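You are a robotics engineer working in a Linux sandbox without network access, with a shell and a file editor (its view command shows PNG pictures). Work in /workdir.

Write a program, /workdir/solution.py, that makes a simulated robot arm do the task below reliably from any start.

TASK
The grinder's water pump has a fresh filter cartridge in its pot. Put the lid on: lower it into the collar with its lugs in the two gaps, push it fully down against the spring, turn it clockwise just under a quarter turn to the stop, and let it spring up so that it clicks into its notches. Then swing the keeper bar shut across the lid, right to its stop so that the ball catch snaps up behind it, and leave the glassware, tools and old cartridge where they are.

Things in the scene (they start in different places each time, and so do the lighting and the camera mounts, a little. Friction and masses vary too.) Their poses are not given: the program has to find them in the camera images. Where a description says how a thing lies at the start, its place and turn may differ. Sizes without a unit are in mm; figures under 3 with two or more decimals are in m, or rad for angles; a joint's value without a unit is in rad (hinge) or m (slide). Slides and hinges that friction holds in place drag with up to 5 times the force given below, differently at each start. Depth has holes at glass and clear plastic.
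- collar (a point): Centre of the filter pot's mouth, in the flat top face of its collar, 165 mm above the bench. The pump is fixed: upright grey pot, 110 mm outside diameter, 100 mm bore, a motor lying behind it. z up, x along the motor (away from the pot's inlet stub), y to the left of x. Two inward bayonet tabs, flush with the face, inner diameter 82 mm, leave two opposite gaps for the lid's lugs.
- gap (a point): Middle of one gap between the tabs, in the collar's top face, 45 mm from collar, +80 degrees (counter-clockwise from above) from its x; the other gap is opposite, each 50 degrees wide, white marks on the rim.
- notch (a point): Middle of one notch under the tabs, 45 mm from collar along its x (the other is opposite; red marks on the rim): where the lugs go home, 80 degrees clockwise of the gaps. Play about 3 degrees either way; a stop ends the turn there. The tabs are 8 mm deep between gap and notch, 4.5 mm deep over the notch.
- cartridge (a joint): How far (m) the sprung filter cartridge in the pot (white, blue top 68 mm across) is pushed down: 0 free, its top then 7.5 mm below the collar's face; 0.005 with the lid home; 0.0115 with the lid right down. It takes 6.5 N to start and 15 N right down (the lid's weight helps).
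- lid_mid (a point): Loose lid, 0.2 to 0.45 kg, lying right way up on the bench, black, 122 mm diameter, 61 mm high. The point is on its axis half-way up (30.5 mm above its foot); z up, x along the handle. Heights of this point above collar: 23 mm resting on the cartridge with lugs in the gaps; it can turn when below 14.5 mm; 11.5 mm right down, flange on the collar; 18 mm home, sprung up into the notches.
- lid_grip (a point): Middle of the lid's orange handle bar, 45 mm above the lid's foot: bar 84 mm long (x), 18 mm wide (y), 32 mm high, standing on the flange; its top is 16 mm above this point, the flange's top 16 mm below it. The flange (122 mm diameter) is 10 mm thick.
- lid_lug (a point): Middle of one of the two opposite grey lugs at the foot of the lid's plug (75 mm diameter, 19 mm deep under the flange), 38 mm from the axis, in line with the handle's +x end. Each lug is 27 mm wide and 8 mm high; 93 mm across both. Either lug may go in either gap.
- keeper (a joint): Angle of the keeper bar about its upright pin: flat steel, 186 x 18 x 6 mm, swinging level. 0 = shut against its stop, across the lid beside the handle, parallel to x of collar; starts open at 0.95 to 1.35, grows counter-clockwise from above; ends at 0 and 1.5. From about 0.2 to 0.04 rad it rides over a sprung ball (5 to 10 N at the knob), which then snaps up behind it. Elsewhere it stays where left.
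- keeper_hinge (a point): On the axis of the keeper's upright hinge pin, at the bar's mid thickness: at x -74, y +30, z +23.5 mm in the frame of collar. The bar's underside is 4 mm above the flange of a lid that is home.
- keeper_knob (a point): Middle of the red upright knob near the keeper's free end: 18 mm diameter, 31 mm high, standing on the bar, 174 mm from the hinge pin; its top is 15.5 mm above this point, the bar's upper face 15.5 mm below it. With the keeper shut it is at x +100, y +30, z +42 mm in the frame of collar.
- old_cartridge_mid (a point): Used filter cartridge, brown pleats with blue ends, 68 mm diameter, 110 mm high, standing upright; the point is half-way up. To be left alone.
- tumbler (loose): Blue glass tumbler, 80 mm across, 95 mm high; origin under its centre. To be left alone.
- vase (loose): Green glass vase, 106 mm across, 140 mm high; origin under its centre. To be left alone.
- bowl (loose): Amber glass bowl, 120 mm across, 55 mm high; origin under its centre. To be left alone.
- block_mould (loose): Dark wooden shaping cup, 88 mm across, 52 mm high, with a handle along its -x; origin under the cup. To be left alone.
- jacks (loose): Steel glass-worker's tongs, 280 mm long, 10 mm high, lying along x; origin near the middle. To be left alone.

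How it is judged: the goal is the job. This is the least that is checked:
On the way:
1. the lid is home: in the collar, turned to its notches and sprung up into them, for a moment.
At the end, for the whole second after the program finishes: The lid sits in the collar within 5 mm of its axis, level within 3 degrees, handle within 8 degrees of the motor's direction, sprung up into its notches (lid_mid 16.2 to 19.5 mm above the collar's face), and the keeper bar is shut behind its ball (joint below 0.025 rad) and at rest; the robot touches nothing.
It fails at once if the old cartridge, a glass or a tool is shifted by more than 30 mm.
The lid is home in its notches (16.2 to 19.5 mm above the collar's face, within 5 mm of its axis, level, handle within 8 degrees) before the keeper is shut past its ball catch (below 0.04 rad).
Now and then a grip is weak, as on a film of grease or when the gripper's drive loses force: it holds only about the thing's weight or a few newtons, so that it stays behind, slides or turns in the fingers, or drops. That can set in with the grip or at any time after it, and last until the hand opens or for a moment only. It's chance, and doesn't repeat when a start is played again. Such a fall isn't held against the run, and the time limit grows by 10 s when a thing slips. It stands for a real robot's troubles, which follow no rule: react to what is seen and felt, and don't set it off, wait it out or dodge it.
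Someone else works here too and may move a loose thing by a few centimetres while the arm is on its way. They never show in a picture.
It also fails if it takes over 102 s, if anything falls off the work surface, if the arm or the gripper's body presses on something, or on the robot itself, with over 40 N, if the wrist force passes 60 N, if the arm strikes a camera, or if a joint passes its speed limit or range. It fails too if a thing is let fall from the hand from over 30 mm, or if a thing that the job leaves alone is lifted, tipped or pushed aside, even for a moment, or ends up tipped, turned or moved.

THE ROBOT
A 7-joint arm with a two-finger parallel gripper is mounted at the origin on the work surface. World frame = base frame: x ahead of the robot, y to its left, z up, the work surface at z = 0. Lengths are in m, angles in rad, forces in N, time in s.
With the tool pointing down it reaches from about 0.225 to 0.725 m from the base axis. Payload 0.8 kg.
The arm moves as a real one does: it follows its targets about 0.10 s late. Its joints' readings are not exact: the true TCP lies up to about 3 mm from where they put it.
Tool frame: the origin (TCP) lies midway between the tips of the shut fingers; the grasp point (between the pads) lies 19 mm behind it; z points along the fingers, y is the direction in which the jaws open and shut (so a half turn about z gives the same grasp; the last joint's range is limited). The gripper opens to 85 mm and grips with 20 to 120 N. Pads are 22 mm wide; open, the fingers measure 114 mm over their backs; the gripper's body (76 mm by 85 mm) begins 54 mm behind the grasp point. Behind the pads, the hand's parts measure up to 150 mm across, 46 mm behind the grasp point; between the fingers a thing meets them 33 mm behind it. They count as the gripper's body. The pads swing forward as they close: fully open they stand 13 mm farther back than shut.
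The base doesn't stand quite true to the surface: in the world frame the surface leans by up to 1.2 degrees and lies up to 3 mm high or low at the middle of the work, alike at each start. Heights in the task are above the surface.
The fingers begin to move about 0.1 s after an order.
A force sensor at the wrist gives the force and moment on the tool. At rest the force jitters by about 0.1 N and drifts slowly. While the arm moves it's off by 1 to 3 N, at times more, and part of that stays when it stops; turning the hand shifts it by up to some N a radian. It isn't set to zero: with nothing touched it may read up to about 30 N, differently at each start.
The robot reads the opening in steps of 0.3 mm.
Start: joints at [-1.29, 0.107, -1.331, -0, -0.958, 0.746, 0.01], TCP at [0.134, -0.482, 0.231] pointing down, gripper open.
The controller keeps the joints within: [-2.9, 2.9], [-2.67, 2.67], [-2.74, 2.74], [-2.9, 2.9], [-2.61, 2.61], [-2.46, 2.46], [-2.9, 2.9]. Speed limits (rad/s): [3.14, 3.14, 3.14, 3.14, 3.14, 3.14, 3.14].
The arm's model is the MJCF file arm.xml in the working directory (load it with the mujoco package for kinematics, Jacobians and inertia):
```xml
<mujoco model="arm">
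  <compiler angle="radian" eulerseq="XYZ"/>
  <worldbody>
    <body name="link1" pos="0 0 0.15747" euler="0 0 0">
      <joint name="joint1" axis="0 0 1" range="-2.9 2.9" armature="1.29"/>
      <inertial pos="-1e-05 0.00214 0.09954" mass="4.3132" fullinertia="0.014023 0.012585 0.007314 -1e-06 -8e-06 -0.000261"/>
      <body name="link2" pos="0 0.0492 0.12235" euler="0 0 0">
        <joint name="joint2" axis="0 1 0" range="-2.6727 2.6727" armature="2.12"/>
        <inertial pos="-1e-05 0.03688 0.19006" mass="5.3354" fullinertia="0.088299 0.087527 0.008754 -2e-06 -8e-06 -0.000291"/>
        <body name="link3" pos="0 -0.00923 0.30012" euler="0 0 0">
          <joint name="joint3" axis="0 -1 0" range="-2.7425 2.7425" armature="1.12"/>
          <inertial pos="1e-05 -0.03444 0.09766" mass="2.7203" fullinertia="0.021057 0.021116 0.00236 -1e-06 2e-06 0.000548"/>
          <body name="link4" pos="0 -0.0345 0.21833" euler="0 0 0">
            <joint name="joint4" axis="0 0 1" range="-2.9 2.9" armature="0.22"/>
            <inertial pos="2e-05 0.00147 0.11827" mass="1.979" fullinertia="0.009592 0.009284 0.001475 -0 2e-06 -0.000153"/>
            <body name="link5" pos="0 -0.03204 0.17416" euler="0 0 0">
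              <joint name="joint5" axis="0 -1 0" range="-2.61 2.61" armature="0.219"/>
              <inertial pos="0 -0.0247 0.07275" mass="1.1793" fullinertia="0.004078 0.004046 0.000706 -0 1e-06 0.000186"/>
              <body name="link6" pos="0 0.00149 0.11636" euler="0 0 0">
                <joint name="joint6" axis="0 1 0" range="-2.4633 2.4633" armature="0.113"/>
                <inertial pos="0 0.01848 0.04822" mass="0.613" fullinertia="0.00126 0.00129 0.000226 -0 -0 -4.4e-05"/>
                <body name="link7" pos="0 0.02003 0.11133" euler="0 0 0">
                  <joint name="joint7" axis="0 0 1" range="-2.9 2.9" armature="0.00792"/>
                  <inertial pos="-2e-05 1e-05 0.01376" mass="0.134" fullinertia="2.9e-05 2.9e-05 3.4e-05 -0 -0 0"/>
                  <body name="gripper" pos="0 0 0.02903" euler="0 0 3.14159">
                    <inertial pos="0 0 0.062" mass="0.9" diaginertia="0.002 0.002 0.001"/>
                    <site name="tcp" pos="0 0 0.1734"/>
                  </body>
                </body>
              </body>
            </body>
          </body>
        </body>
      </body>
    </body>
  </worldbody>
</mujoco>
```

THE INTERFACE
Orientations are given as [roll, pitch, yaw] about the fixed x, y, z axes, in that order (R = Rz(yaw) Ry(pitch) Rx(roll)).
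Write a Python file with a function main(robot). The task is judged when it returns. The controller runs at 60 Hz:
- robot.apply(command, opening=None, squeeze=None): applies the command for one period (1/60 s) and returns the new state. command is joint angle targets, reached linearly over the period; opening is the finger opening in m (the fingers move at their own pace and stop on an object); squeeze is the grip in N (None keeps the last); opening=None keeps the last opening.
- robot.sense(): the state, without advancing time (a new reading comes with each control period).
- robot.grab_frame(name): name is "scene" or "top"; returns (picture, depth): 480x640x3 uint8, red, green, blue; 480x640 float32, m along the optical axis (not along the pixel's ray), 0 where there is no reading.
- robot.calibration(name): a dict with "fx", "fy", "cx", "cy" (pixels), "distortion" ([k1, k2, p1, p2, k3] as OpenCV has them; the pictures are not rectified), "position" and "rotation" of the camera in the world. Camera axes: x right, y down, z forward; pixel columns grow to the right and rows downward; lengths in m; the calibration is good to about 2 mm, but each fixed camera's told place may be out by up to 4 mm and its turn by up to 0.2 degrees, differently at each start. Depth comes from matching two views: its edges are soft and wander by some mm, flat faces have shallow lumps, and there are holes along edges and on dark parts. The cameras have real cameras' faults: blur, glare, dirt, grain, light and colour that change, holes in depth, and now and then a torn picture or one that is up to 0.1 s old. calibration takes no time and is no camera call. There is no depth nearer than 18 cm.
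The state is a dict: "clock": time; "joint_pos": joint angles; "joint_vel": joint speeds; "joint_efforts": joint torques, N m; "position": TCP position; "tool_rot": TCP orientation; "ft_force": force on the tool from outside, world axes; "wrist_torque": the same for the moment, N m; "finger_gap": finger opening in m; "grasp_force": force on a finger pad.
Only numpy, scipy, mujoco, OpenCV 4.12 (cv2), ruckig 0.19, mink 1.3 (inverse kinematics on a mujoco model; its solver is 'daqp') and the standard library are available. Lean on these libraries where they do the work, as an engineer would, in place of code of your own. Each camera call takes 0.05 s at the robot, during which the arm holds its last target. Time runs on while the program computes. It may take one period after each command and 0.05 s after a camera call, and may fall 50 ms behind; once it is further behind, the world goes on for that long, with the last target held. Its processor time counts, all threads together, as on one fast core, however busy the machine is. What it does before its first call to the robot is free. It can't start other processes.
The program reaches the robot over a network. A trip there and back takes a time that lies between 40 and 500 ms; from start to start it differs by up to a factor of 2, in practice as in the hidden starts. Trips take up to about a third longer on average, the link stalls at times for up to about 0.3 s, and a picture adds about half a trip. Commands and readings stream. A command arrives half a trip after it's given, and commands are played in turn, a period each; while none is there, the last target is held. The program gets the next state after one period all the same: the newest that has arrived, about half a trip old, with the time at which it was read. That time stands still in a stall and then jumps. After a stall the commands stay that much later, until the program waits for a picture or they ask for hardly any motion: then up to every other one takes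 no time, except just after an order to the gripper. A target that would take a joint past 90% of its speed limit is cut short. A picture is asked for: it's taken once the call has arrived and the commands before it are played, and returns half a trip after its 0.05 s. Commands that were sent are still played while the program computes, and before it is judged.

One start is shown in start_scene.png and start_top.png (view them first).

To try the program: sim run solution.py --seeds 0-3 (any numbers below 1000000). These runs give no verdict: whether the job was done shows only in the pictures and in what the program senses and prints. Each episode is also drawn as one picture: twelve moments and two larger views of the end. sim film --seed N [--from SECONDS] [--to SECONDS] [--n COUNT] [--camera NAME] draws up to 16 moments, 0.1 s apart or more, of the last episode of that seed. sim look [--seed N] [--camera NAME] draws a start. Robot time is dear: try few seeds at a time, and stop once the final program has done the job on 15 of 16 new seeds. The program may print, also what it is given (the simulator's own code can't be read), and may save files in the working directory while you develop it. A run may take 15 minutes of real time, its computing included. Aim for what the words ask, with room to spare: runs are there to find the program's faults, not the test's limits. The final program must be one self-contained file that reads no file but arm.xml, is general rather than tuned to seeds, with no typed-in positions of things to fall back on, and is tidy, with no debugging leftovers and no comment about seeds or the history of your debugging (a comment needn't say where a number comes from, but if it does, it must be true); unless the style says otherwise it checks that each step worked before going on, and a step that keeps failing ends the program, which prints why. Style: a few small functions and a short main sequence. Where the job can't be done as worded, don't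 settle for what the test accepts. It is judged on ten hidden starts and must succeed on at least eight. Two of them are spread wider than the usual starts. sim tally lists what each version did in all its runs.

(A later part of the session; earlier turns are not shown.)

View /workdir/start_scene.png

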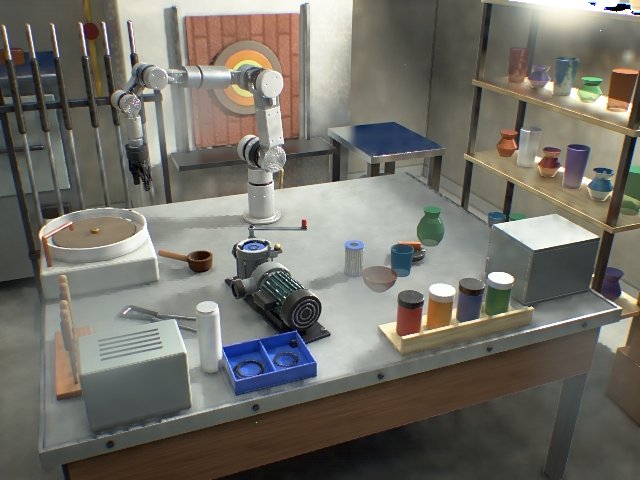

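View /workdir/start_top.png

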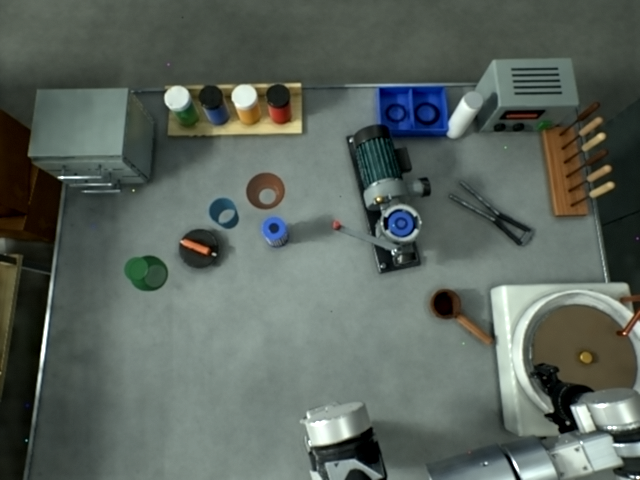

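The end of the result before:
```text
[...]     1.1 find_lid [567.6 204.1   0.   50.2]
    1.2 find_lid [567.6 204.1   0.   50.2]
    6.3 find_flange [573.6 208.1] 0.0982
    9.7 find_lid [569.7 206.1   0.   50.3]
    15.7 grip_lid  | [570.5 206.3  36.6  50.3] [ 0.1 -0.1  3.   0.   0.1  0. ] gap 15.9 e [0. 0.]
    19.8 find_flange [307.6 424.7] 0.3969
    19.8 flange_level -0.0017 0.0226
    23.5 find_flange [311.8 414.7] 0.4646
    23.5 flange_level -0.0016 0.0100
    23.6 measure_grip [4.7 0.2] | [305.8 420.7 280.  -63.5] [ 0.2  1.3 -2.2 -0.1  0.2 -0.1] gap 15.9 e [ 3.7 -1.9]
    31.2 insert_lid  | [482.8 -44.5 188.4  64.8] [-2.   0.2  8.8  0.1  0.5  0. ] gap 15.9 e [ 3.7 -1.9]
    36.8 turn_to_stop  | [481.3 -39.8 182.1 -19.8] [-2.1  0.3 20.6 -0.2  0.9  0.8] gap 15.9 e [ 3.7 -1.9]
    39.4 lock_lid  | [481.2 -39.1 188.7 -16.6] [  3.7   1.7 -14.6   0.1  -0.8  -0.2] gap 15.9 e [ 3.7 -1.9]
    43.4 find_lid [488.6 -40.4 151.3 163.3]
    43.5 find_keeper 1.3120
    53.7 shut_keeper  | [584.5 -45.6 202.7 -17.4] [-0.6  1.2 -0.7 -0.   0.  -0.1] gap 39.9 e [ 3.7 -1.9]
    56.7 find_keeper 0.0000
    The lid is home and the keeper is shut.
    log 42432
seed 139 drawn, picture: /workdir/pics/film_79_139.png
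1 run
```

```bash
cd /workdir; python - <<'E'
from t2 import *
import glob
for f in glob.glob('data/r*'):
    d=pickle.load(open(f,'rb'));c=find_collar(View(F(d)));print((find_lid(View(F(d,len(d['top'])-3)))-c)*U)
from ed import *
rep("tilt < 0.2,","tilt < 0.25,")
E
sed -i "s/={98322.*}\[key\]/={98322:('measure_grip',4,.7,.04),62306:('insert_lid',4.2,.7,.04),81870:('measure_grip',4.2,.09,.019)}[key]/" inj.py; cat solution.py tail.py inj.py > devi.py; sim run devi.py --seeds 4-6 | grep -v find_flange; sed -n '/^# ---.* the job/,$p' solution.py; wc -l solution.py
```

```text
[  2.3   1.8  -7.4 178.4]
[ -0.7   2.  -10.3 178.7]
[  -2.9    4.7   -8.3 -181.7]
[   1.5    2.8  -10.1 -181.9]
seed 4: ran (80.24 s, 1.8 s of it while the program computed)
  peaks (forces smoothed over 0.04 s; joint_speed as a share of its limit): {'wrist_N': 29.48, 'joint_speed': 0.7}
  printed:
    1.4 find_collar [ 493.  -152.5  165.   -15.4]
    1.6 find_lid [393.9 356.9   0.   57.3]
    1.7 find_lid [393.9 356.9   0.   57.3]
    11.1 grip_lid  | [394.3 357.2  36.6  57.3] [-0.2 -0.1  2.4 -0.1 -0.   0. ] gap 15.9 e [0. 0.]
    14.9 flange_level -0.0005 0.0321
    INJECTED measure_grip 15.1333
    19.1 measure_grip  | [321.4 408.8  64.  -65.6] [-1.7 -0.4 -0.  -0.   0.   0.1] gap 0.0 e [0. 0.]
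    Trouble with the lid: the handle is not well held (fingers 0 mm apart)
    24.2 find_lid [309.7 409.    0.  111.7]
    32.9 grip_lid  | [310.1 409.6  36.5 111.7] [ 0.1  0.5  1.8 -0.   0.   0. ] gap 15.9 e [0. 0.]
    36.0 flange_level -0.0002 0.0253
    40.2 flange_level -0.0006 0.0560
    40.4 measure_grip [0. 0.] | [321.4 408.9  64.  -65.6] [-1.6 -1.  -3.8 -0.   0.   0.1] gap 15.9 e [-0.8  1.6]
    51.5 slide_into_gaps  | [ 493.9 -149.5  194.4   64.5] [ 0.3 -2.3  0.4 -0.6 -0.   0. ] gap 15.9 e [-0.8  1.6]
    51.5 insert_lid  | [ 493.9 -149.5  194.4   64.5] [ 0.3 -2.3  0.4 -0.6 -0.   0. ] gap 15.9 e [-0.8  1.6]
    57.7 turn_to_stop  | [ 494.7 -151.4  182.1  -19.7] [-4.8 -5.6 21.9 -0.8  1.1  0.8] gap 15.9 e [-0.8  1.6]
    60.2 lock_lid  | [ 495.2 -150.6  188.7  -16.8] [ 3.1 -3.1 -8.5 -0.5 -0.8  0.1] gap 15.9 e [-0.8  1.6]
    64.8 find_lid [ 491.5 -149.2  153.5  163.6]
    64.9 find_keeper 1.3200
    75.0 shut_keeper  | [ 596.6 -158.4  203.3  -18.4] [ 1.4  9.   2.1  1.8 -0.5  0.1] gap 39.9 e [-0.8  1.6]
    78.7 find_keeper 0.0120
    The lid is home and the keeper is shut.
    log 98322
seed 5: ran (78.63 s, 1.78 s of it while the program computed)
  peaks (forces smoothed over 0.04 s; joint_speed as a share of its limit): {'wrist_N': 28.36, 'joint_speed': 0.7}
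  printed:
    1.4 find_collar [530.9 -18.  165.  -12.2]
    1.5 find_lid [500.9 426.4   0.  144. ]
    1.6 find_lid [500.9 426.4   0.  144. ]
    11.6 grip_lid  | [501.5 426.7  36.6 144. ] [ 0.3 -0.3  2.6 -0.2  0.   0. ] gap 15.9 e [0. 0.]
    15.6 flange_level -0.0012 0.0569
    INJECTED measure_grip 15.785
    19.8 measure_grip  | [283.8 435.7  64.  -60.5] [-1.2  0.8  0.3 -0.   0.1 -0.2] gap 0.0 e [0. 0.]
    Trouble with the lid: the handle is not well held (fingers 0 mm apart)
    25.0 find_lid [275.5 432.5   0.  115.6]
    33.6 grip_lid  | [275.7 433.1  36.5 115.6] [ 0.2  0.4  1.8 -0.   0.1 -0. ] gap 15.9 e [0. 0.]
    36.7 flange_level -0.0007 0.0050
    41.1 flange_level -0.0003 0.0283
    41.2 measure_grip [-1.6  0.1] | [283.8 435.7  64.  -60.5] [-0.6  1.3 -3.8 -0.   0.1 -0.3] gap 15.9 e [1.3 1.6]
    50.3 insert_lid  | [530.4 -18.3 187.9  67.8] [-2.1 -0.2  9.6  0.   0.5  0. ] gap 15.9 e [1.3 1.6]
    56.2 turn_to_stop  | [533.9 -19.5 182.7 -17.4] [-0.1  2.7 20.   0.3  0.5  0.8] gap 15.9 e [1.3 1.6]
    59.0 lock_lid  | [533.6 -19.3 189.2 -13.7] [  2.8   1.1 -12.1   0.1  -0.7  -0.2] gap 15.9 e [1.3 1.6]
    63.7 find_lid [531.8 -17.3 152.6 166.1]
    63.8 find_keeper 1.0880
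    73.6 shut_keeper  | [630.9 -20.3 202.2 -15.6] [ 2.6  4.4 -1.7  0.7 -0.4 -0.3] gap 39.9 e [1.3 1.6]
    77.1 find_keeper 0.0000
    The lid is home and the keeper is shut.
    log 81870
seed 6: ran (68.09 s, 1.54 s of it while the program computed)
  peaks (forces smoothed over 0.04 s; joint_speed as a share of its limit): {'wrist_N': 31.0, 'joint_speed': 0.63}
  printed:
    1.5 find_collar [ 532.3 -287.5  165.    -4.1]
    1.6 find_lid [ 449.4  431.1    0.  -172.1]
    1.7 find_lid [ 449.4  431.1    0.  -172.1]
    11.1 grip_lid  | [449.9 431.5  36.5   7.9] [ 0.2 -0.3  2.2 -0.   0.   0. ] gap 16.2 e [0. 0.]
    15.2 flange_level 0.0008 0.0301
    19.4 flange_level 0.0002 0.0549
    19.5 measure_grip [2.7 0.2] | [328.2 403.2  63.9 113.4] [ 0.8 -1.5 -4.2 -0.  -0.1  0.4] gap 16.2 e [-2.5  0.2]
    24.3 insert_lid  | [ 536.  -290.9  215.8   76. ] [0. 0. 0. 0. 0. 0.] gap 33.2 e [-2.5  0.2]
    INJECTED insert_lid 23.7083
    26.1 set_down  | [ 534.8 -290.5  204.2   75.9] [ 0.1  0.   6.1 -0.  -0.1 -0. ] gap 13.1 e [-2.5  0.2]
    Trouble with the lid: the handle is not well held (fingers 33 mm apart)
    32.5 find_lid [ 534.5 -287.7  157.3   75.8]
    37.7 grip_lid  | [ 536.1 -287.7  193.1   75.8] [-2.5  0.3  1.9  0.1  0.4 -0. ] gap 15.9 e [-2.5  0.2]
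    44.7 turn_to_stop  | [ 534.9 -286.8  182.4   -9.6] [-2.   3.8 20.7  1.   1.3  0.8] gap 15.9 e [-2.5  0.2]
    47.5 lock_lid  | [ 534.8 -286.7  189.    -5.5] [  1.5  -1.  -11.3  -0.2  -0.1  -0.3] gap 15.9 e [-2.5  0.2]
    52.2 find_lid [ 533.4 -286.5  153.2  174.5]
    52.3 find_keeper 1.2280
    62.3 shut_keeper  | [ 634.5 -275.2  202.1   -7.7] [-0.8  4.9 -0.7  0.7  0.3 -0.2] gap 39.9 e [-2.5  0.2]
    66.6 find_keeper 0.0040
    The lid is home and the keeper is shut.
    log 62306
seed 4 drawn, picture: /workdir/pics/film_82_4.png
seed 5 drawn, picture: /workdir/pics/film_82_5.png
seed 6 drawn, picture: /workdir/pics/film_82_6.png
3 run
# ---------------------------------------------------------------- the job

def check_grip(arm):
    require(0.0148 < arm.gap < 0.022, f"the handle is not well held (fingers {arm.gap * 1000:.0f} mm apart)")


def in_collar(lid, collar):
    return length(lid[:2] - collar[:2]) < 0.01 and -0.025 < lid[2] - collar[2] < -0.0055


def over_lid(arm, lid, height):
    """The hand's pose at a height above the lid's foot, jaws across the handle."""
    handy = bearing(lid) + 0.5
    return np.array([*lid[:2] - arm.camera_error, lid[2] + height, handy + wrap(lid[3] - handy, np.pi)])


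def hover_over(arm, lid):
    hover = over_lid(arm, lid, 0.08)
    arm.step(arm.target, opening=OPENING)
    arm.travel(hover[:2], hover[3])
    arm.move(hover)


def approach_lid(arm, lid):
    """Come to just above the handle, following it if it was moved meanwhile; return the lid's pose."""
    hover_over(arm, lid)
    if lid[2] == 0:
        centre, score = find_flange(arm.look(), lid[:2], 0.0)
        if score < 0.1 or length(centre - lid[:2]) > 0.01:
            lid = find_lid(arm.look_from_aside())
            hover_over(arm, lid)
    return lid


def grip_lid(arm, lid):
    arm.tare()
    bumped = arm.move(over_lid(arm, lid, GRIP_HEIGHT), 0.03, until=lambda: arm.felt[2] > 7)
    require(not bumped, "the fingers met something on the way down to the handle")
    for _ in range(3):
        arm.settle(1.0, opening=0.0, squeeze=SQUEEZE)
        check_grip(arm)
        if arm.state["grasp_force"] > SQUEEZE / 2:
            return
        print("The grip is weak; gripping again.")
        arm.settle(0.6, opening=OPENING)
    raise Trouble("the grip stays weak")


def carry_to(arm, xy, yaw, clutter):
    """Carry the lid just off the bench if it lay there and the way is clear, else high."""
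    start, way = arm.target[:2], xy - arm.target[:2]
    course = start + np.linspace(0.05 / max(length(way), 0.05), 1, 12)[:, None] * way
    if arm.target[2] < GRIP_HEIGHT + 0.005 and all(length(clutter - point).min() > 0.095 for point in course):
        arm.to_height(GRIP_HEIGHT + 0.028, 0.1)
        arm.move([*xy, arm.target[2], yaw], 0.25)
    else:
        arm.travel(xy, yaw, keep_close=True)


def measure_grip(arm, clutter):
    """Show the lid to the camera, out to the side, at two yaws half a turn apart.

    The mean of the two offsets is the camera's error; the rest, returned, is the lid's offset in the hand.
    """
    side = arm.camera_bearing + 0.8
    yaws = sorted([side - 2.05, side - 2.05 + np.pi], key=lambda yaw: abs(yaw - arm.target[3]))
    carry_to(arm, 0.52 * unit(side), yaws[0], clutter)
    offsets = []
    for yaw in yaws:
        arm.move([*arm.target[:3], yaw])
        view = arm.look()
        check_grip(arm)
        offsets.append(find_held_lid(view, arm.pose) - arm.pose[:2])
    error, offset = np.mean(offsets, axis=0), turned((offsets[1] - offsets[0]) / 2, -yaws[1])
    require(length(error) < 0.016, "the lid has shifted between two looks")
    arm.camera_error = error
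    require(length(offset) < 0.016, "the handle is held too far from its middle")
    return offset


def slide_into_gaps(arm):
    """The lid stands on the collar: slide it round a spiral, pressing lightly, until it sinks in."""
    start, angle = arm.pose, 0.0
    height = start[2] - 0.001
    for _ in range(round(14 / DT)):
        radius = 0.0006 * angle
        if arm.felt[2] > 3.5:
            angle += 0.015 * DT / max(radius, 0.002)
        height -= 0.0005 * (8 - arm.felt[2]) * DT
        arm.feel_step([*start[:2] + radius * unit(angle), height, start[3]])
        if arm.pose[2] < start[2] - 0.005:
            return
        check_grip(arm)
        if radius > 0.012 or length(arm.felt[:2]) > 30:
            break
    raise Trouble("the lugs did not find the gaps")


def insert_lid(arm, collar, offset):
    """Carry the lid to the collar and lower it onto the cartridge with its lugs in the gaps."""
    yaw, on_rim = collar[3] + GAP_ANGLE, COLLAR_HEIGHT + GRIP_HEIGHT
    arm.travel(collar[:2] - arm.camera_error - turned(offset, yaw), yaw, keep_close=True)
    check_grip(arm)
    arm.to_height(on_rim + 0.012, 0.12)
    arm.tare()
    check_grip(arm)
    arm.to_height(on_rim - 0.014, 0.01, until=lambda: arm.felt[2] > 8)
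    arm.settle()
    check_grip(arm)
    require(arm.pose[2] < on_rim + 0.006, "the lid met something above the collar")
    if arm.pose[2] > on_rim - 0.006:
        slide_into_gaps(arm)


def press(arm, yaw, offset):
    """One period of pushing the lid right down, turned about its axis to this yaw, giving way to side forces."""
    side = arm.felt[:2]
    position = arm.target[:3] + 0.0005 * DT * np.append(side - side.clip(-2, 2), arm.felt[2] - 21)
    position[:2] += turned(offset, arm.target[3]) - turned(offset, yaw)
    arm.feel_step([*position, yaw])
    check_grip(arm)


def push_down(arm, offset):
    right_down = COLLAR_HEIGHT - PLUG_DEPTH + GRIP_HEIGHT
    arm.move([*arm.pose[:2], *arm.target[2:]], 0.03)
    arm.to_height(right_down - 0.02, 0.012, until=lambda: arm.felt[2] > 18)
    for _ in range(round(0.4 / DT)):
        press(arm, arm.target[3], offset)
    require(arm.felt[2] > 15 and arm.pose[2] < right_down + 0.008, "the lid did not go right down")


def turn_to_stop(arm, home_yaw, offset):
    """Turn the pressed lid clockwise: briskly at first, then slowly until the stop is felt."""
    start, way = arm.target[3], min(home_yaw + 0.02 - arm.target[3], 0.0)
    for fraction in progress(-way / 0.7):
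        press(arm, start + fraction * way, offset)
        require(arm.felt[5] < 2.0, "the lid jammed while turning")
    at_stop = max(arm.felt[5], 0.2) + 0.6
    while arm.felt[5] < at_stop and arm.target[3] > home_yaw - 0.25:
        press(arm, arm.target[3] - 0.14 * DT, offset)
    require(arm.felt[5] >= at_stop and wrap(arm.pose[3] - home_yaw) < 0, "the turn did not end at the stop")


def lock_lid(arm, collar, offset):
    """Push the lid right down, turn it to the stop, and feel it rise the 6.5 mm into its notches."""
    home_yaw = arm.target[3] - GAP_ANGLE / 2 + wrap(collar[3] + GAP_ANGLE / 2 - arm.target[3], np.pi)
    push_down(arm, offset)
    turn_to_stop(arm, home_yaw, offset)
    bottom = arm.pose[2]
    arm.move([*arm.target[:3], home_yaw - 0.025], spin=0.5)
    arm.move([*arm.pose[:2], bottom + 0.01, arm.target[3]], 0.02)
    arm.settle()
    rise = arm.pose[2] - bottom
    require(0.005 < rise < 0.0085, f"the hand rose {rise * 1000:.1f} mm, so the lid may not be in its notches")


def let_go(arm):
    """Open the fingers, first easing off the spring so that it cannot throw the lid."""
    if arm.felt[2] > 7:
        arm.move(np.append(arm.pose[:3] + [0, 0, 0.012], arm.target[3]), 0.015, until=lambda: arm.felt[2] < 7)
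    arm.move(np.append(arm.pose[:3], arm.target[3]), 0.05)
    arm.settle(0.6, opening=OPENING)


def set_down(arm, collar):
    """Lower a badly held lid onto what is below it: the collar or the bench."""
    over_collar = length(arm.target[:2] - collar[:2]) < 0.05
    resting = GRIP_HEIGHT + (COLLAR_HEIGHT if over_collar else 0.0)
    if arm.target[2] > resting + 0.055:
        arm.to_height(resting + 0.055)
        arm.tare()
    arm.to_height(resting - (0.01 if over_collar else 0.002), 0.02, until=lambda: arm.felt[2] > 6 or arm.gap < 0.005)


def fit_lid(arm, collar, lid, clutter):
    """One try at getting the lid from under the hand to home."""
    offset, loose = np.zeros(2), False
    try:
        grip_lid(arm, lid)
        if not in_collar(lid, collar):
            loose = True
            offset = measure_grip(arm, clutter)
            insert_lid(arm, collar, offset)
            loose = False
        lock_lid(arm, collar, offset)
    except Trouble:
        arm.settle()
        if loose and arm.gap > 0.005:
            set_down(arm, collar)
            arm.settle()
        raise
    finally:
        let_go(arm)


def check_lid_home(view, collar):
    lid = find_lid(view)
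    require(in_collar(lid, collar) and abs(wrap(lid[3] - collar[3], np.pi)) < np.radians(6),
            "the lid is not seen to be home")


def shut_keeper(arm, collar, angle):
    """Straddle the knob with open fingers and push it along its arc, over the ball, to the stop."""
    opening, height = 0.04, COLLAR_HEIGHT + 0.038
    hinge = hinge_of(collar) - arm.camera_error
    slack = (opening / 2 - KNOB_RADIUS) / KEEPER_LENGTH

    def at(a):
        return np.array([*hinge + KEEPER_LENGTH * unit(collar[3] + a), height, collar[3] + a])

    def sweep(start, end, speed):
        return arm.follow(lambda s: at(start + s * (end - start)), abs(end - start) * KEEPER_LENGTH / speed,
                          until=lambda: length(arm.felt[:2]) > 22)

    arm.step(arm.target, opening=opening)
    arm.travel(at(angle)[:2], at(angle)[3])
    arm.to_height(height + 0.03)
    arm.tare()
    require(not arm.to_height(height, 0.03, until=lambda: arm.felt[2] > 6), "the fingers came down on the knob")
    before_ball = min(angle, 0.25 - slack)
    if not sweep(angle, before_ball, 0.1):
        sweep(before_ball, -0.09 - slack, 0.03)
    arm.settle()
    arm.move(at(wrap(bearing(arm.pose[:2] - hinge) - collar[3]) + slack), 0.08)


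def put_lid_home(arm, collar, view):
    """Fit the lid, trying again from wherever it then lies; return a view of it at home."""
    clutter = find_clutter(view, find_lid(view))
    for _ in range(5):
        try:
            lid = approach_lid(arm, find_lid(view))
            fit_lid(arm, collar, lid, clutter)
            view = arm.look_from_aside()
            check_lid_home(view, collar)
            return view
        except Trouble as why:
            print("Trouble with the lid:", why)
            view = arm.look_from_aside()
    raise Trouble("the lid could not be put home")


def put_keeper_home(arm, collar, view):
    for _ in range(3):
        try:
            shut_keeper(arm, collar, find_keeper(view, collar))
            require(find_keeper(arm.look_from_aside(), collar) < 0.025, "it is not seen to be shut")
            return
        except Trouble as why:
            print("Trouble with the keeper:", why)
            view = arm.look_from_aside()
    raise Trouble("the keeper could not be shut")


def main(robot):
    view = View(robot)
    arm = Arm(robot, view.slope)
    try:
        collar = find_collar(view)
        view = put_lid_home(arm, collar, view)
        put_keeper_home(arm, collar, view)
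        print("The lid is home and the keeper is shut.")
    except Trouble as why:
        print("Stopped:", why)
650 solution.py
```

```bash
cd /workdir; grep -o '^ *def [a-z_]*' solution.py | sort | uniq -d; python - <<'E'
import re
s=open('solution.py').read()
print([n for n in re.findall(r'def (\w+)|^([A-Z_]+) =',s,re.M) if len(re.findall(r'\b%s\b'%(n[0] or n[1]),s))<2], max(map(len,s.split('\n'))))
E
sed -n 1,66p solution.py; md5sum solution.py; sim run solution.py --seeds 5000-5007
```

```text
    def __init__
[('main', '')] 117
"""Put the bayonet lid on the pump's filter pot and shut the keeper bar across it.

A pose is [x, y, height above the bench, yaw]; the lid's height is that of its foot.
Things are found with the top camera, and the last millimetres are done by touch.
"""
import cv2
import mink
import mujoco
import numpy as np
import ruckig
from scipy import ndimage
from scipy.optimize import least_squares
from scipy.spatial.transform import Rotation
from scipy.special import expit

DT = 1 / 60
WORK_MIDDLE = np.array([0.5, 0.0])  # where the bench is taken to meet the base plane
UPRIGHT_REACH = 0.71                # farther out, the tool leans outwards
WRIST_TO_TCP = 0.314
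TRAVEL_HEIGHT = 0.28

COLLAR_HEIGHT = 0.165
GAP_ANGLE = np.radians(80)
PLUG_DEPTH = 0.019
FLANGE_TOP = 0.029
FLANGE_RADIUS = 0.061
HANDLE_TOP = 0.061
GRIP_HEIGHT = 0.036                 # fingertips above the lid's foot
OPENING = 0.06
SQUEEZE = 100
HINGE = np.array([-0.074, 0.030])
KEEPER_LENGTH = 0.174
KNOB_RADIUS = 0.009


class Trouble(Exception):
    """A step did not work."""


def require(condition, why):
    if not condition:
        raise Trouble(why)


def unit(angle):
    return np.array([np.cos(angle), np.sin(angle)])


def bearing(xy):
    return np.arctan2(xy[1], xy[0])


def length(vectors):
    return np.linalg.norm(vectors, axis=-1)


def turned(xy, angle):
    c, s = unit(angle)
    return xy @ np.array([[c, s], [-s, c]])


def wrap(angle, period=2 * np.pi):
    return (angle + period / 2) % period - period / 2


def hinge_of(collar):
a2376e04173a96f45102976e1bfbcc22  solution.py
seed 5000: ran (57.22 s, 1.44 s of it while the program computed)
  peaks (forces smoothed over 0.04 s; joint_speed as a share of its limit): {'wrist_N': 26.57, 'joint_speed': 0.58}; upsets: ['lid was moved 32 mm at 4.0 s']
  printed:
    The lid is home and the keeper is shut.
seed 5001: ran (52.51 s, 1.17 s of it while the program computed)
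  peaks (forces smoothed over 0.04 s; joint_speed as a share of its limit): {'wrist_N': 25.58, 'joint_speed': 0.6}
  printed:
    The lid is home and the keeper is shut.
seed 5002: ran (62.38 s, 1.56 s of it while the program computed)
  peaks (forces smoothed over 0.04 s; joint_speed as a share of its limit): {'wrist_N': 27.79, 'joint_speed': 0.57}; upsets: ['lid was moved 31 mm at 5.0 s']
  printed:
    The lid is home and the keeper is shut.
seed 5003: ran (65.81 s, 1.51 s of it while the program computed)
  peaks (forces smoothed over 0.04 s; joint_speed as a share of its limit): {'wrist_N': 30.84, 'joint_speed': 0.7}; upsets: ['lid was moved 25 mm at 5.5 s']
  printed:
    The lid is home and the keeper is shut.
seed 5004: ran (52.77 s, 1.13 s of it while the program computed)
  peaks (forces smoothed over 0.04 s; joint_speed as a share of its limit): {'wrist_N': 26.6, 'joint_speed': 0.57}
  printed:
    The lid is home and the keeper is shut.
seed 5005: ran (58.39 s, 1.27 s of it while the program computed)
  peaks (forces smoothed over 0.04 s; joint_speed as a share of its limit): {'wrist_N': 31.08, 'joint_speed': 0.57}
  printed:
    The lid is home and the keeper is shut.
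seed 5006: ran (54.2 s, 1.23 s of it while the program computed)
  peaks (forces smoothed over 0.04 s; joint_speed as a share of its limit): {'wrist_N': 26.28, 'joint_speed': 0.57}
  printed:
    The lid is home and the keeper is shut.
seed 5007: ran (57.17 s, 1.08 s of it while the program computed)
  peaks (forces smoothed over 0.04 s; joint_speed as a share of its limit): {'wrist_N': 27.24, 'joint_speed': 0.61}
  printed:
    The lid is home and the keeper is shut.
seed 5000 drawn, picture: /workdir/pics/film_90_5000.png
seed 5001 drawn, picture: /workdir/pics/film_90_5001.png
seed 5002 drawn, picture: /workdir/pics/film_90_5002.png
seed 5003 drawn, picture: /workdir/pics/film_90_5003.png
seed 5004 drawn, picture: /workdir/pics/film_90_5004.png
seed 5005 drawn, picture: /workdir/pics/film_90_5005.png
seed 5006 drawn, picture: /workdir/pics/film_90_5006.png
seed 5007 drawn, picture: /workdir/pics/film_90_5007.png
8 run
```

```bash
cd /workdir; sim run solution.py --seeds 5008-5015 | grep -v drawn; python - <<'E'
import cv2,glob,numpy as np
im=[]
for s in range(5000,5016):
    a=cv2.imread(glob.glob(f'pics/film_*_{s}.png')[0])[780:1030,110:510];a=cv2.resize(a,None,fx=1.25,fy=1.25,interpolation=cv2.INTER_CUBIC);cv2.putText(a,str(s),(5,300),0,.7,(0,0,255),2);im.append(a)
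cv2.imwrite('pics/a.png',np.vstack([np.hstack(im[i:i+4]) for i in range(0,16,4)]))
E
sim tally | tail -25
```

View /workdir/pics/a.png

```text
seed 5008: ran (59.58 s, 1.29 s of it while the program computed)
  peaks (forces smoothed over 0.04 s; joint_speed as a share of its limit): {'wrist_N': 30.11, 'joint_speed': 0.57}
  printed:
    The lid is home and the keeper is shut.
seed 5009: ran (58.9 s, 1.34 s of it while the program computed)
  peaks (forces smoothed over 0.04 s; joint_speed as a share of its limit): {'wrist_N': 26.21, 'joint_speed': 0.57}; upsets: ['lid was moved 29 mm at 4.5 s']
  printed:
    The lid is home and the keeper is shut.
seed 5010: ran (59.58 s, 1.46 s of it while the program computed)
  peaks (forces smoothed over 0.04 s; joint_speed as a share of its limit): {'wrist_N': 27.94, 'joint_speed': 0.59}; upsets: ['lid was moved 34 mm at 4.7 s']
  printed:
    The lid is home and the keeper is shut.
seed 5011: ran (57.96 s, 1.25 s of it while the program computed)
  peaks (forces smoothed over 0.04 s; joint_speed as a share of its limit): {'wrist_N': 25.27, 'joint_speed': 0.57}
  printed:
    The lid is home and the keeper is shut.
seed 5012: ran (56.38 s, 1.23 s of it while the program computed)
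  peaks (forces smoothed over 0.04 s; joint_speed as a share of its limit): {'wrist_N': 29.28, 'joint_speed': 0.58}
  printed:
    The lid is home and the keeper is shut.
seed 5013: ran (63.08 s, 1.31 s of it while the program computed)
  peaks (forces smoothed over 0.04 s; joint_speed as a share of its limit): {'wrist_N': 29.52, 'joint_speed': 0.57}; upsets: ['lid was moved 25 mm at 5.2 s']
  printed:
    The lid is home and the keeper is shut.
seed 5014: ran (58.8 s, 1.19 s of it while the program computed)
  peaks (forces smoothed over 0.04 s; joint_speed as a share of its limit): {'wrist_N': 31.49, 'joint_speed': 0.59}
  printed:
    The lid is home and the keeper is shut.
seed 5015: ran (58.27 s, 1.46 s of it while the program computed)
  peaks (forces smoothed over 0.04 s; joint_speed as a share of its limit): {'wrist_N': 27.4, 'joint_speed': 0.59}; upsets: ['lid was moved 31 mm at 4.7 s']
  printed:
    The lid is home and the keeper is shut.
8 run
version 1, cap.py: 2 runs, on seeds 0-1; peak wrist force 0 N, highest fall 0 mm, largest shift of a thing to be left alone 0 mm
version 2, cap.py: 8 runs, on seeds 2-9; peak wrist force 0 N, highest fall 0 mm, largest shift of a thing to be left alone 0 mm
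version 3, ex.py: 2 runs, on seeds 1-2; peak wrist force 22 N, highest fall 0 mm, largest shift of a thing to be left alone 0 mm
version 4, dev.py: 2 runs, on seeds 1-2; peak wrist force 7 N, highest fall 210 mm, largest shift of a thing to be left alone 64 mm
version 5, dev.py: 2 runs, on seeds 1-2; peak wrist force 29 N, highest fall 0 mm, largest shift of a thing to be left alone 0 mm
version 6, dev.py: 6 runs, on seeds 3-8; peak wrist force 30 N, highest fall 0 mm, largest shift of a thing to be left alone 0 mm
version 7, devi.py: 5 runs, on seeds 1,4-7; peak wrist force 33 N, highest fall 210 mm, largest shift of a thing to be left alone 0 mm
version 8, dev.py: 8 runs, on seeds 9-16; peak wrist force 31 N, highest fall 0 mm, largest shift of a thing to be left alone 0 mm
version 9, cap.py: 40 runs, on seeds 100-139; peak wrist force 0 N, highest fall 0 mm, largest shift of a thing to be left alone 0 mm
version 10, dev.py: 4 runs, on seeds 111,135,137,139; peak wrist force 28 N, highest fall 0 mm, largest shift of a thing to be left alone 0 mm
version 11, devi.py: 3 runs, on seeds 4-6; peak wrist force 31 N, highest fall 18 mm, largest shift of a thing to be left alone 0 mm
version 12, solution.py as it stands: 16 runs, on seeds 5000-5015; peak wrist force 32 N, highest fall 0 mm, largest shift of a thing to be left alone 0 mm
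```

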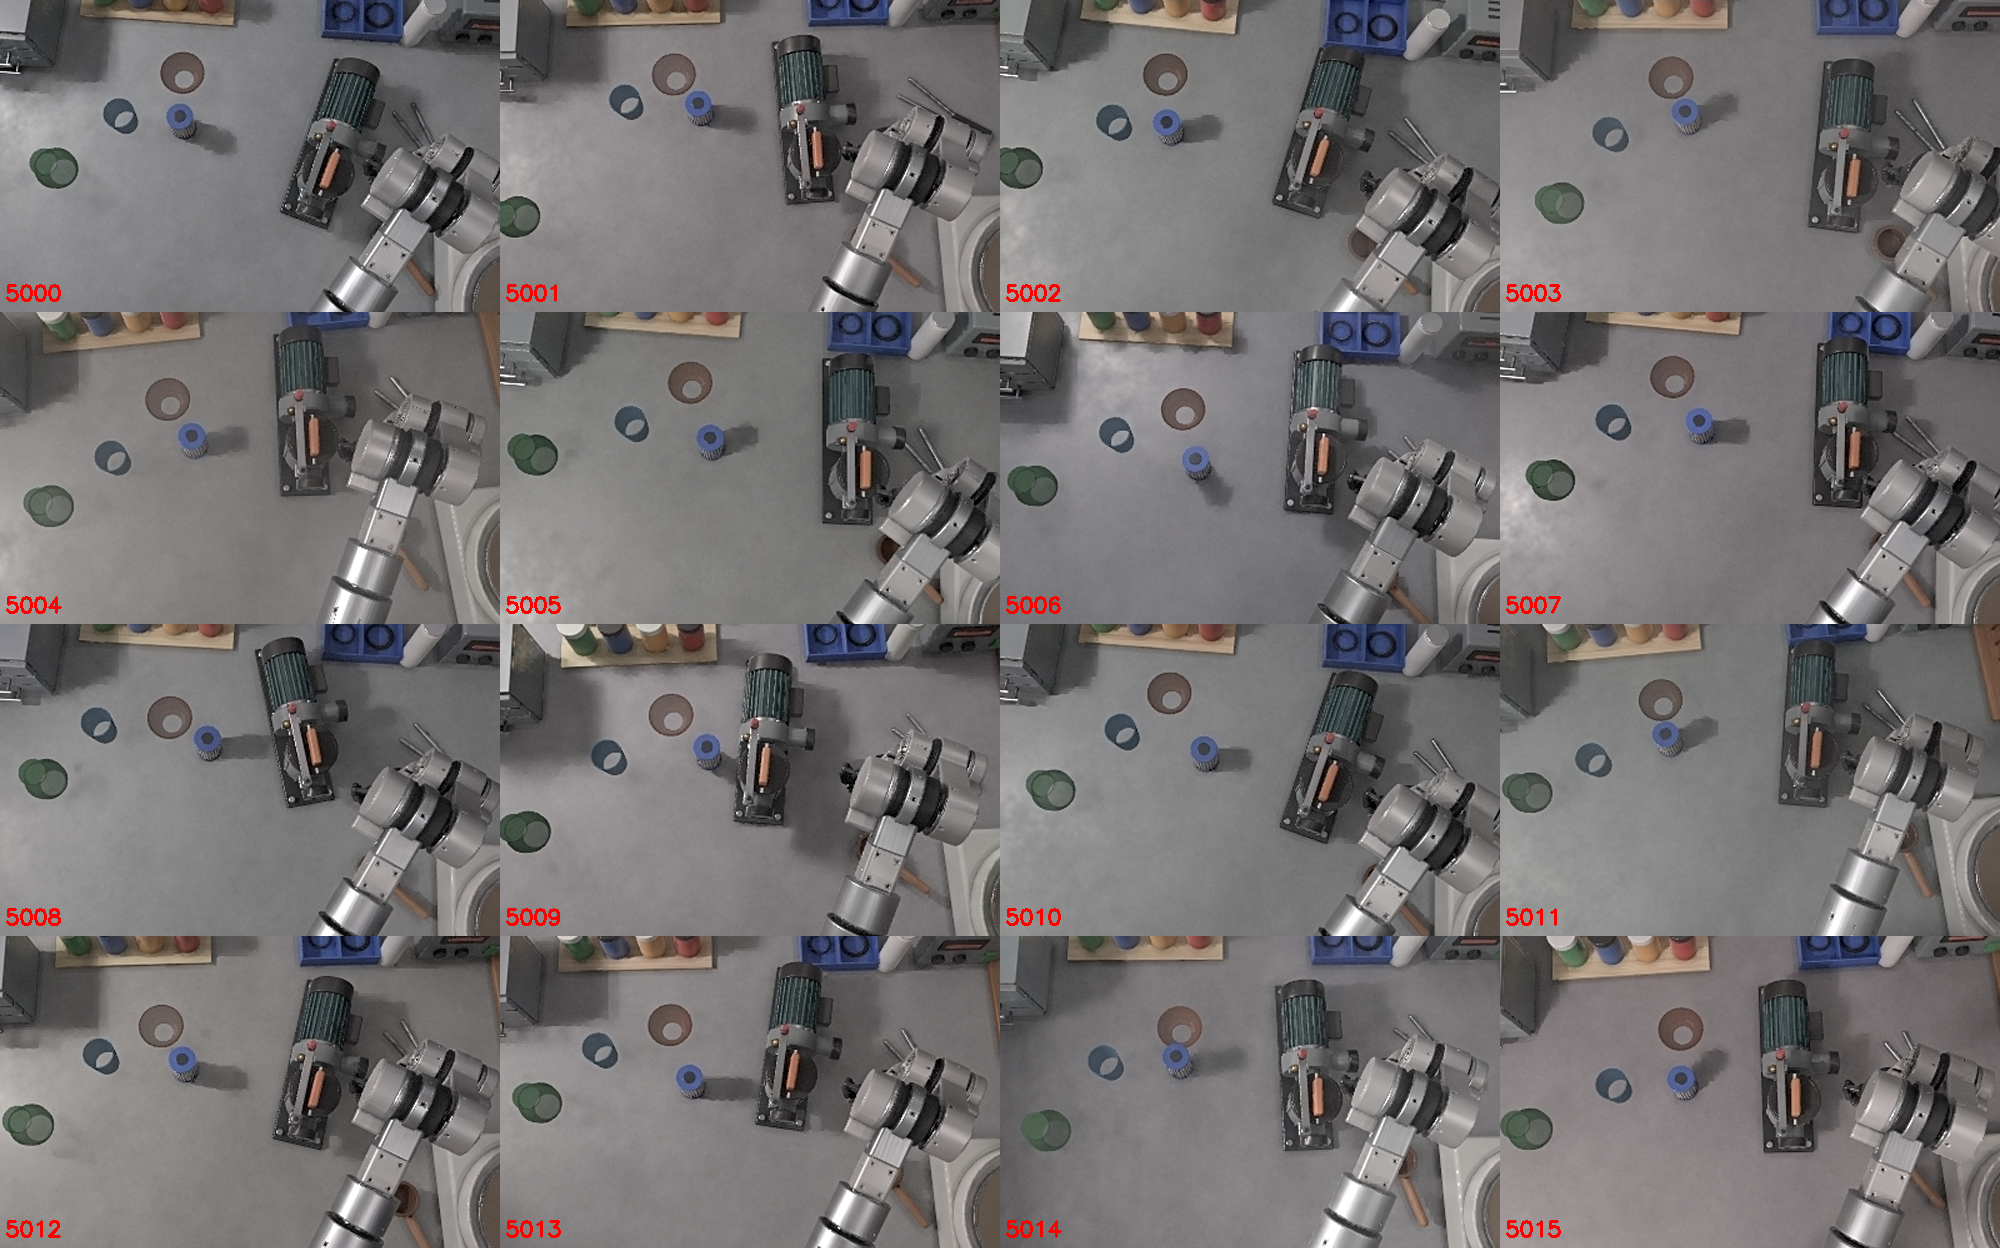

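```bash
cd /workdir; python -c "
import cv2,numpy as np
cv2.imwrite('pics/a.png',cv2.resize(np.hstack([cv2.imread(f'pics/film_14_{s}.png') for s in(1,2)]),None,fx=.8,fy=.8))"; rm -rf caps data __pycache__; mkdir -p scratch; for f in *.py o?.txt; do [ $f = solution.py ] || mv $f scratch/; done; md5sum solution.py; ls
```

View /workdir/pics/a.png

```text
a2376e04173a96f45102976e1bfbcc22  solution.py
arm.xml
pics
scratch
solution.py
start_scene.png
start_top.png
```

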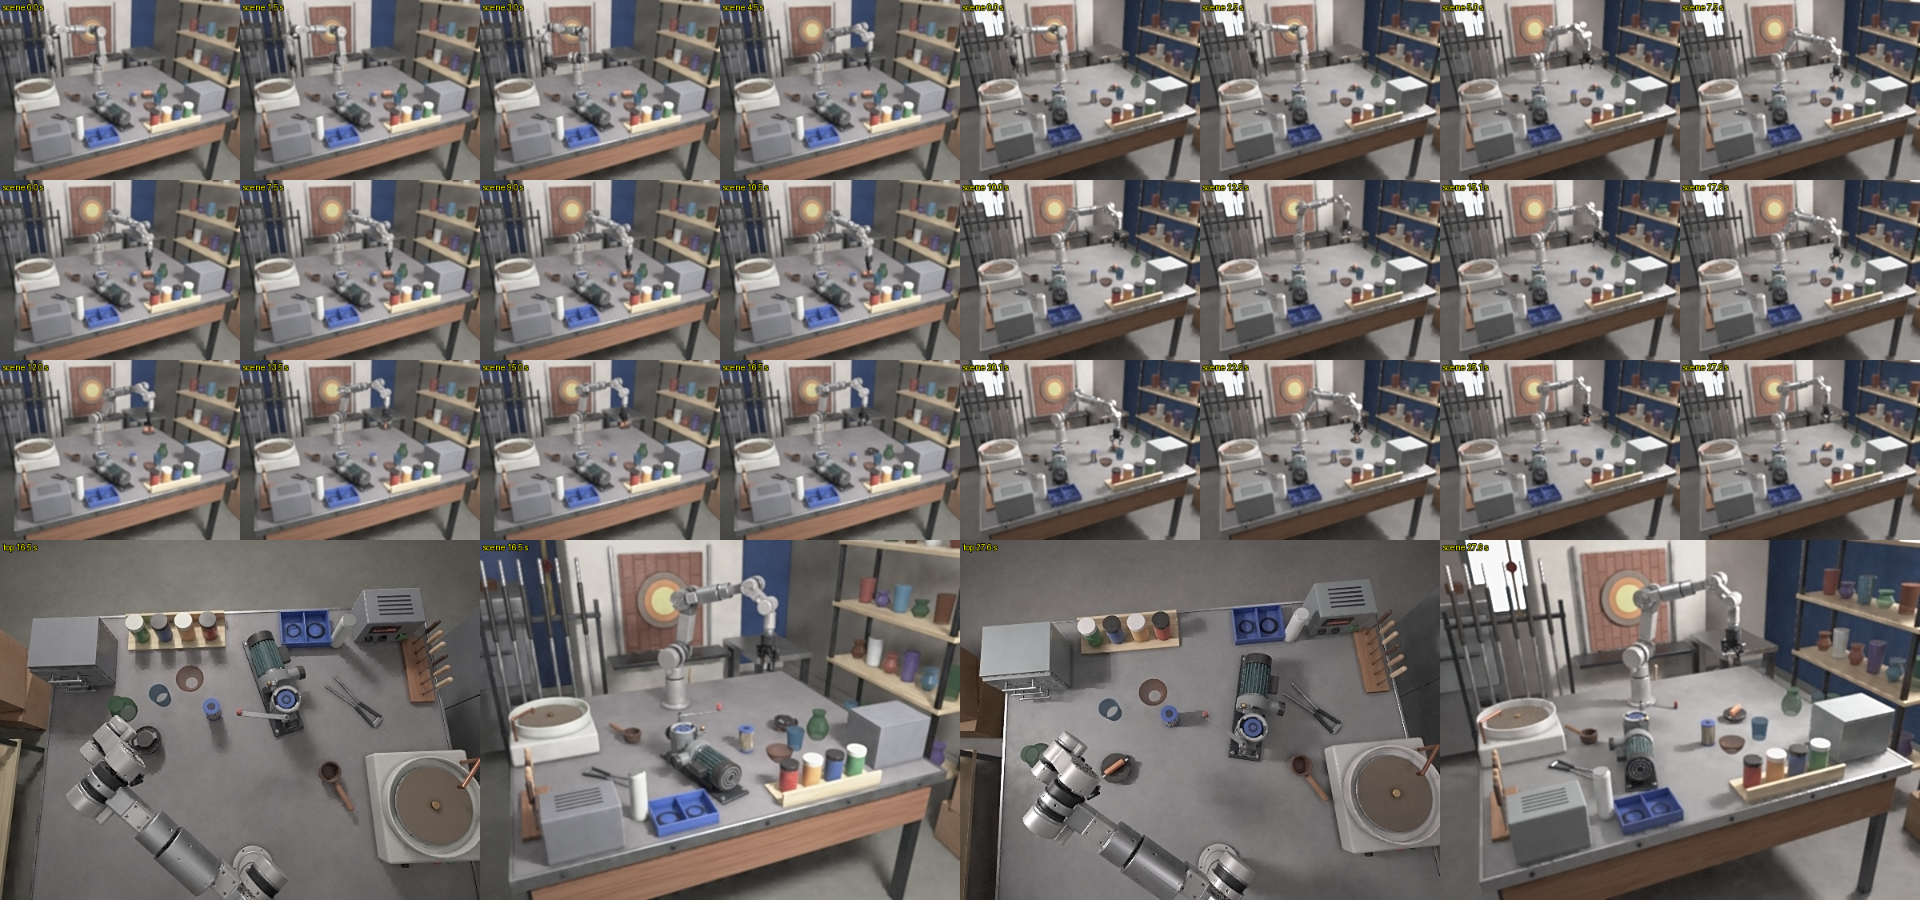

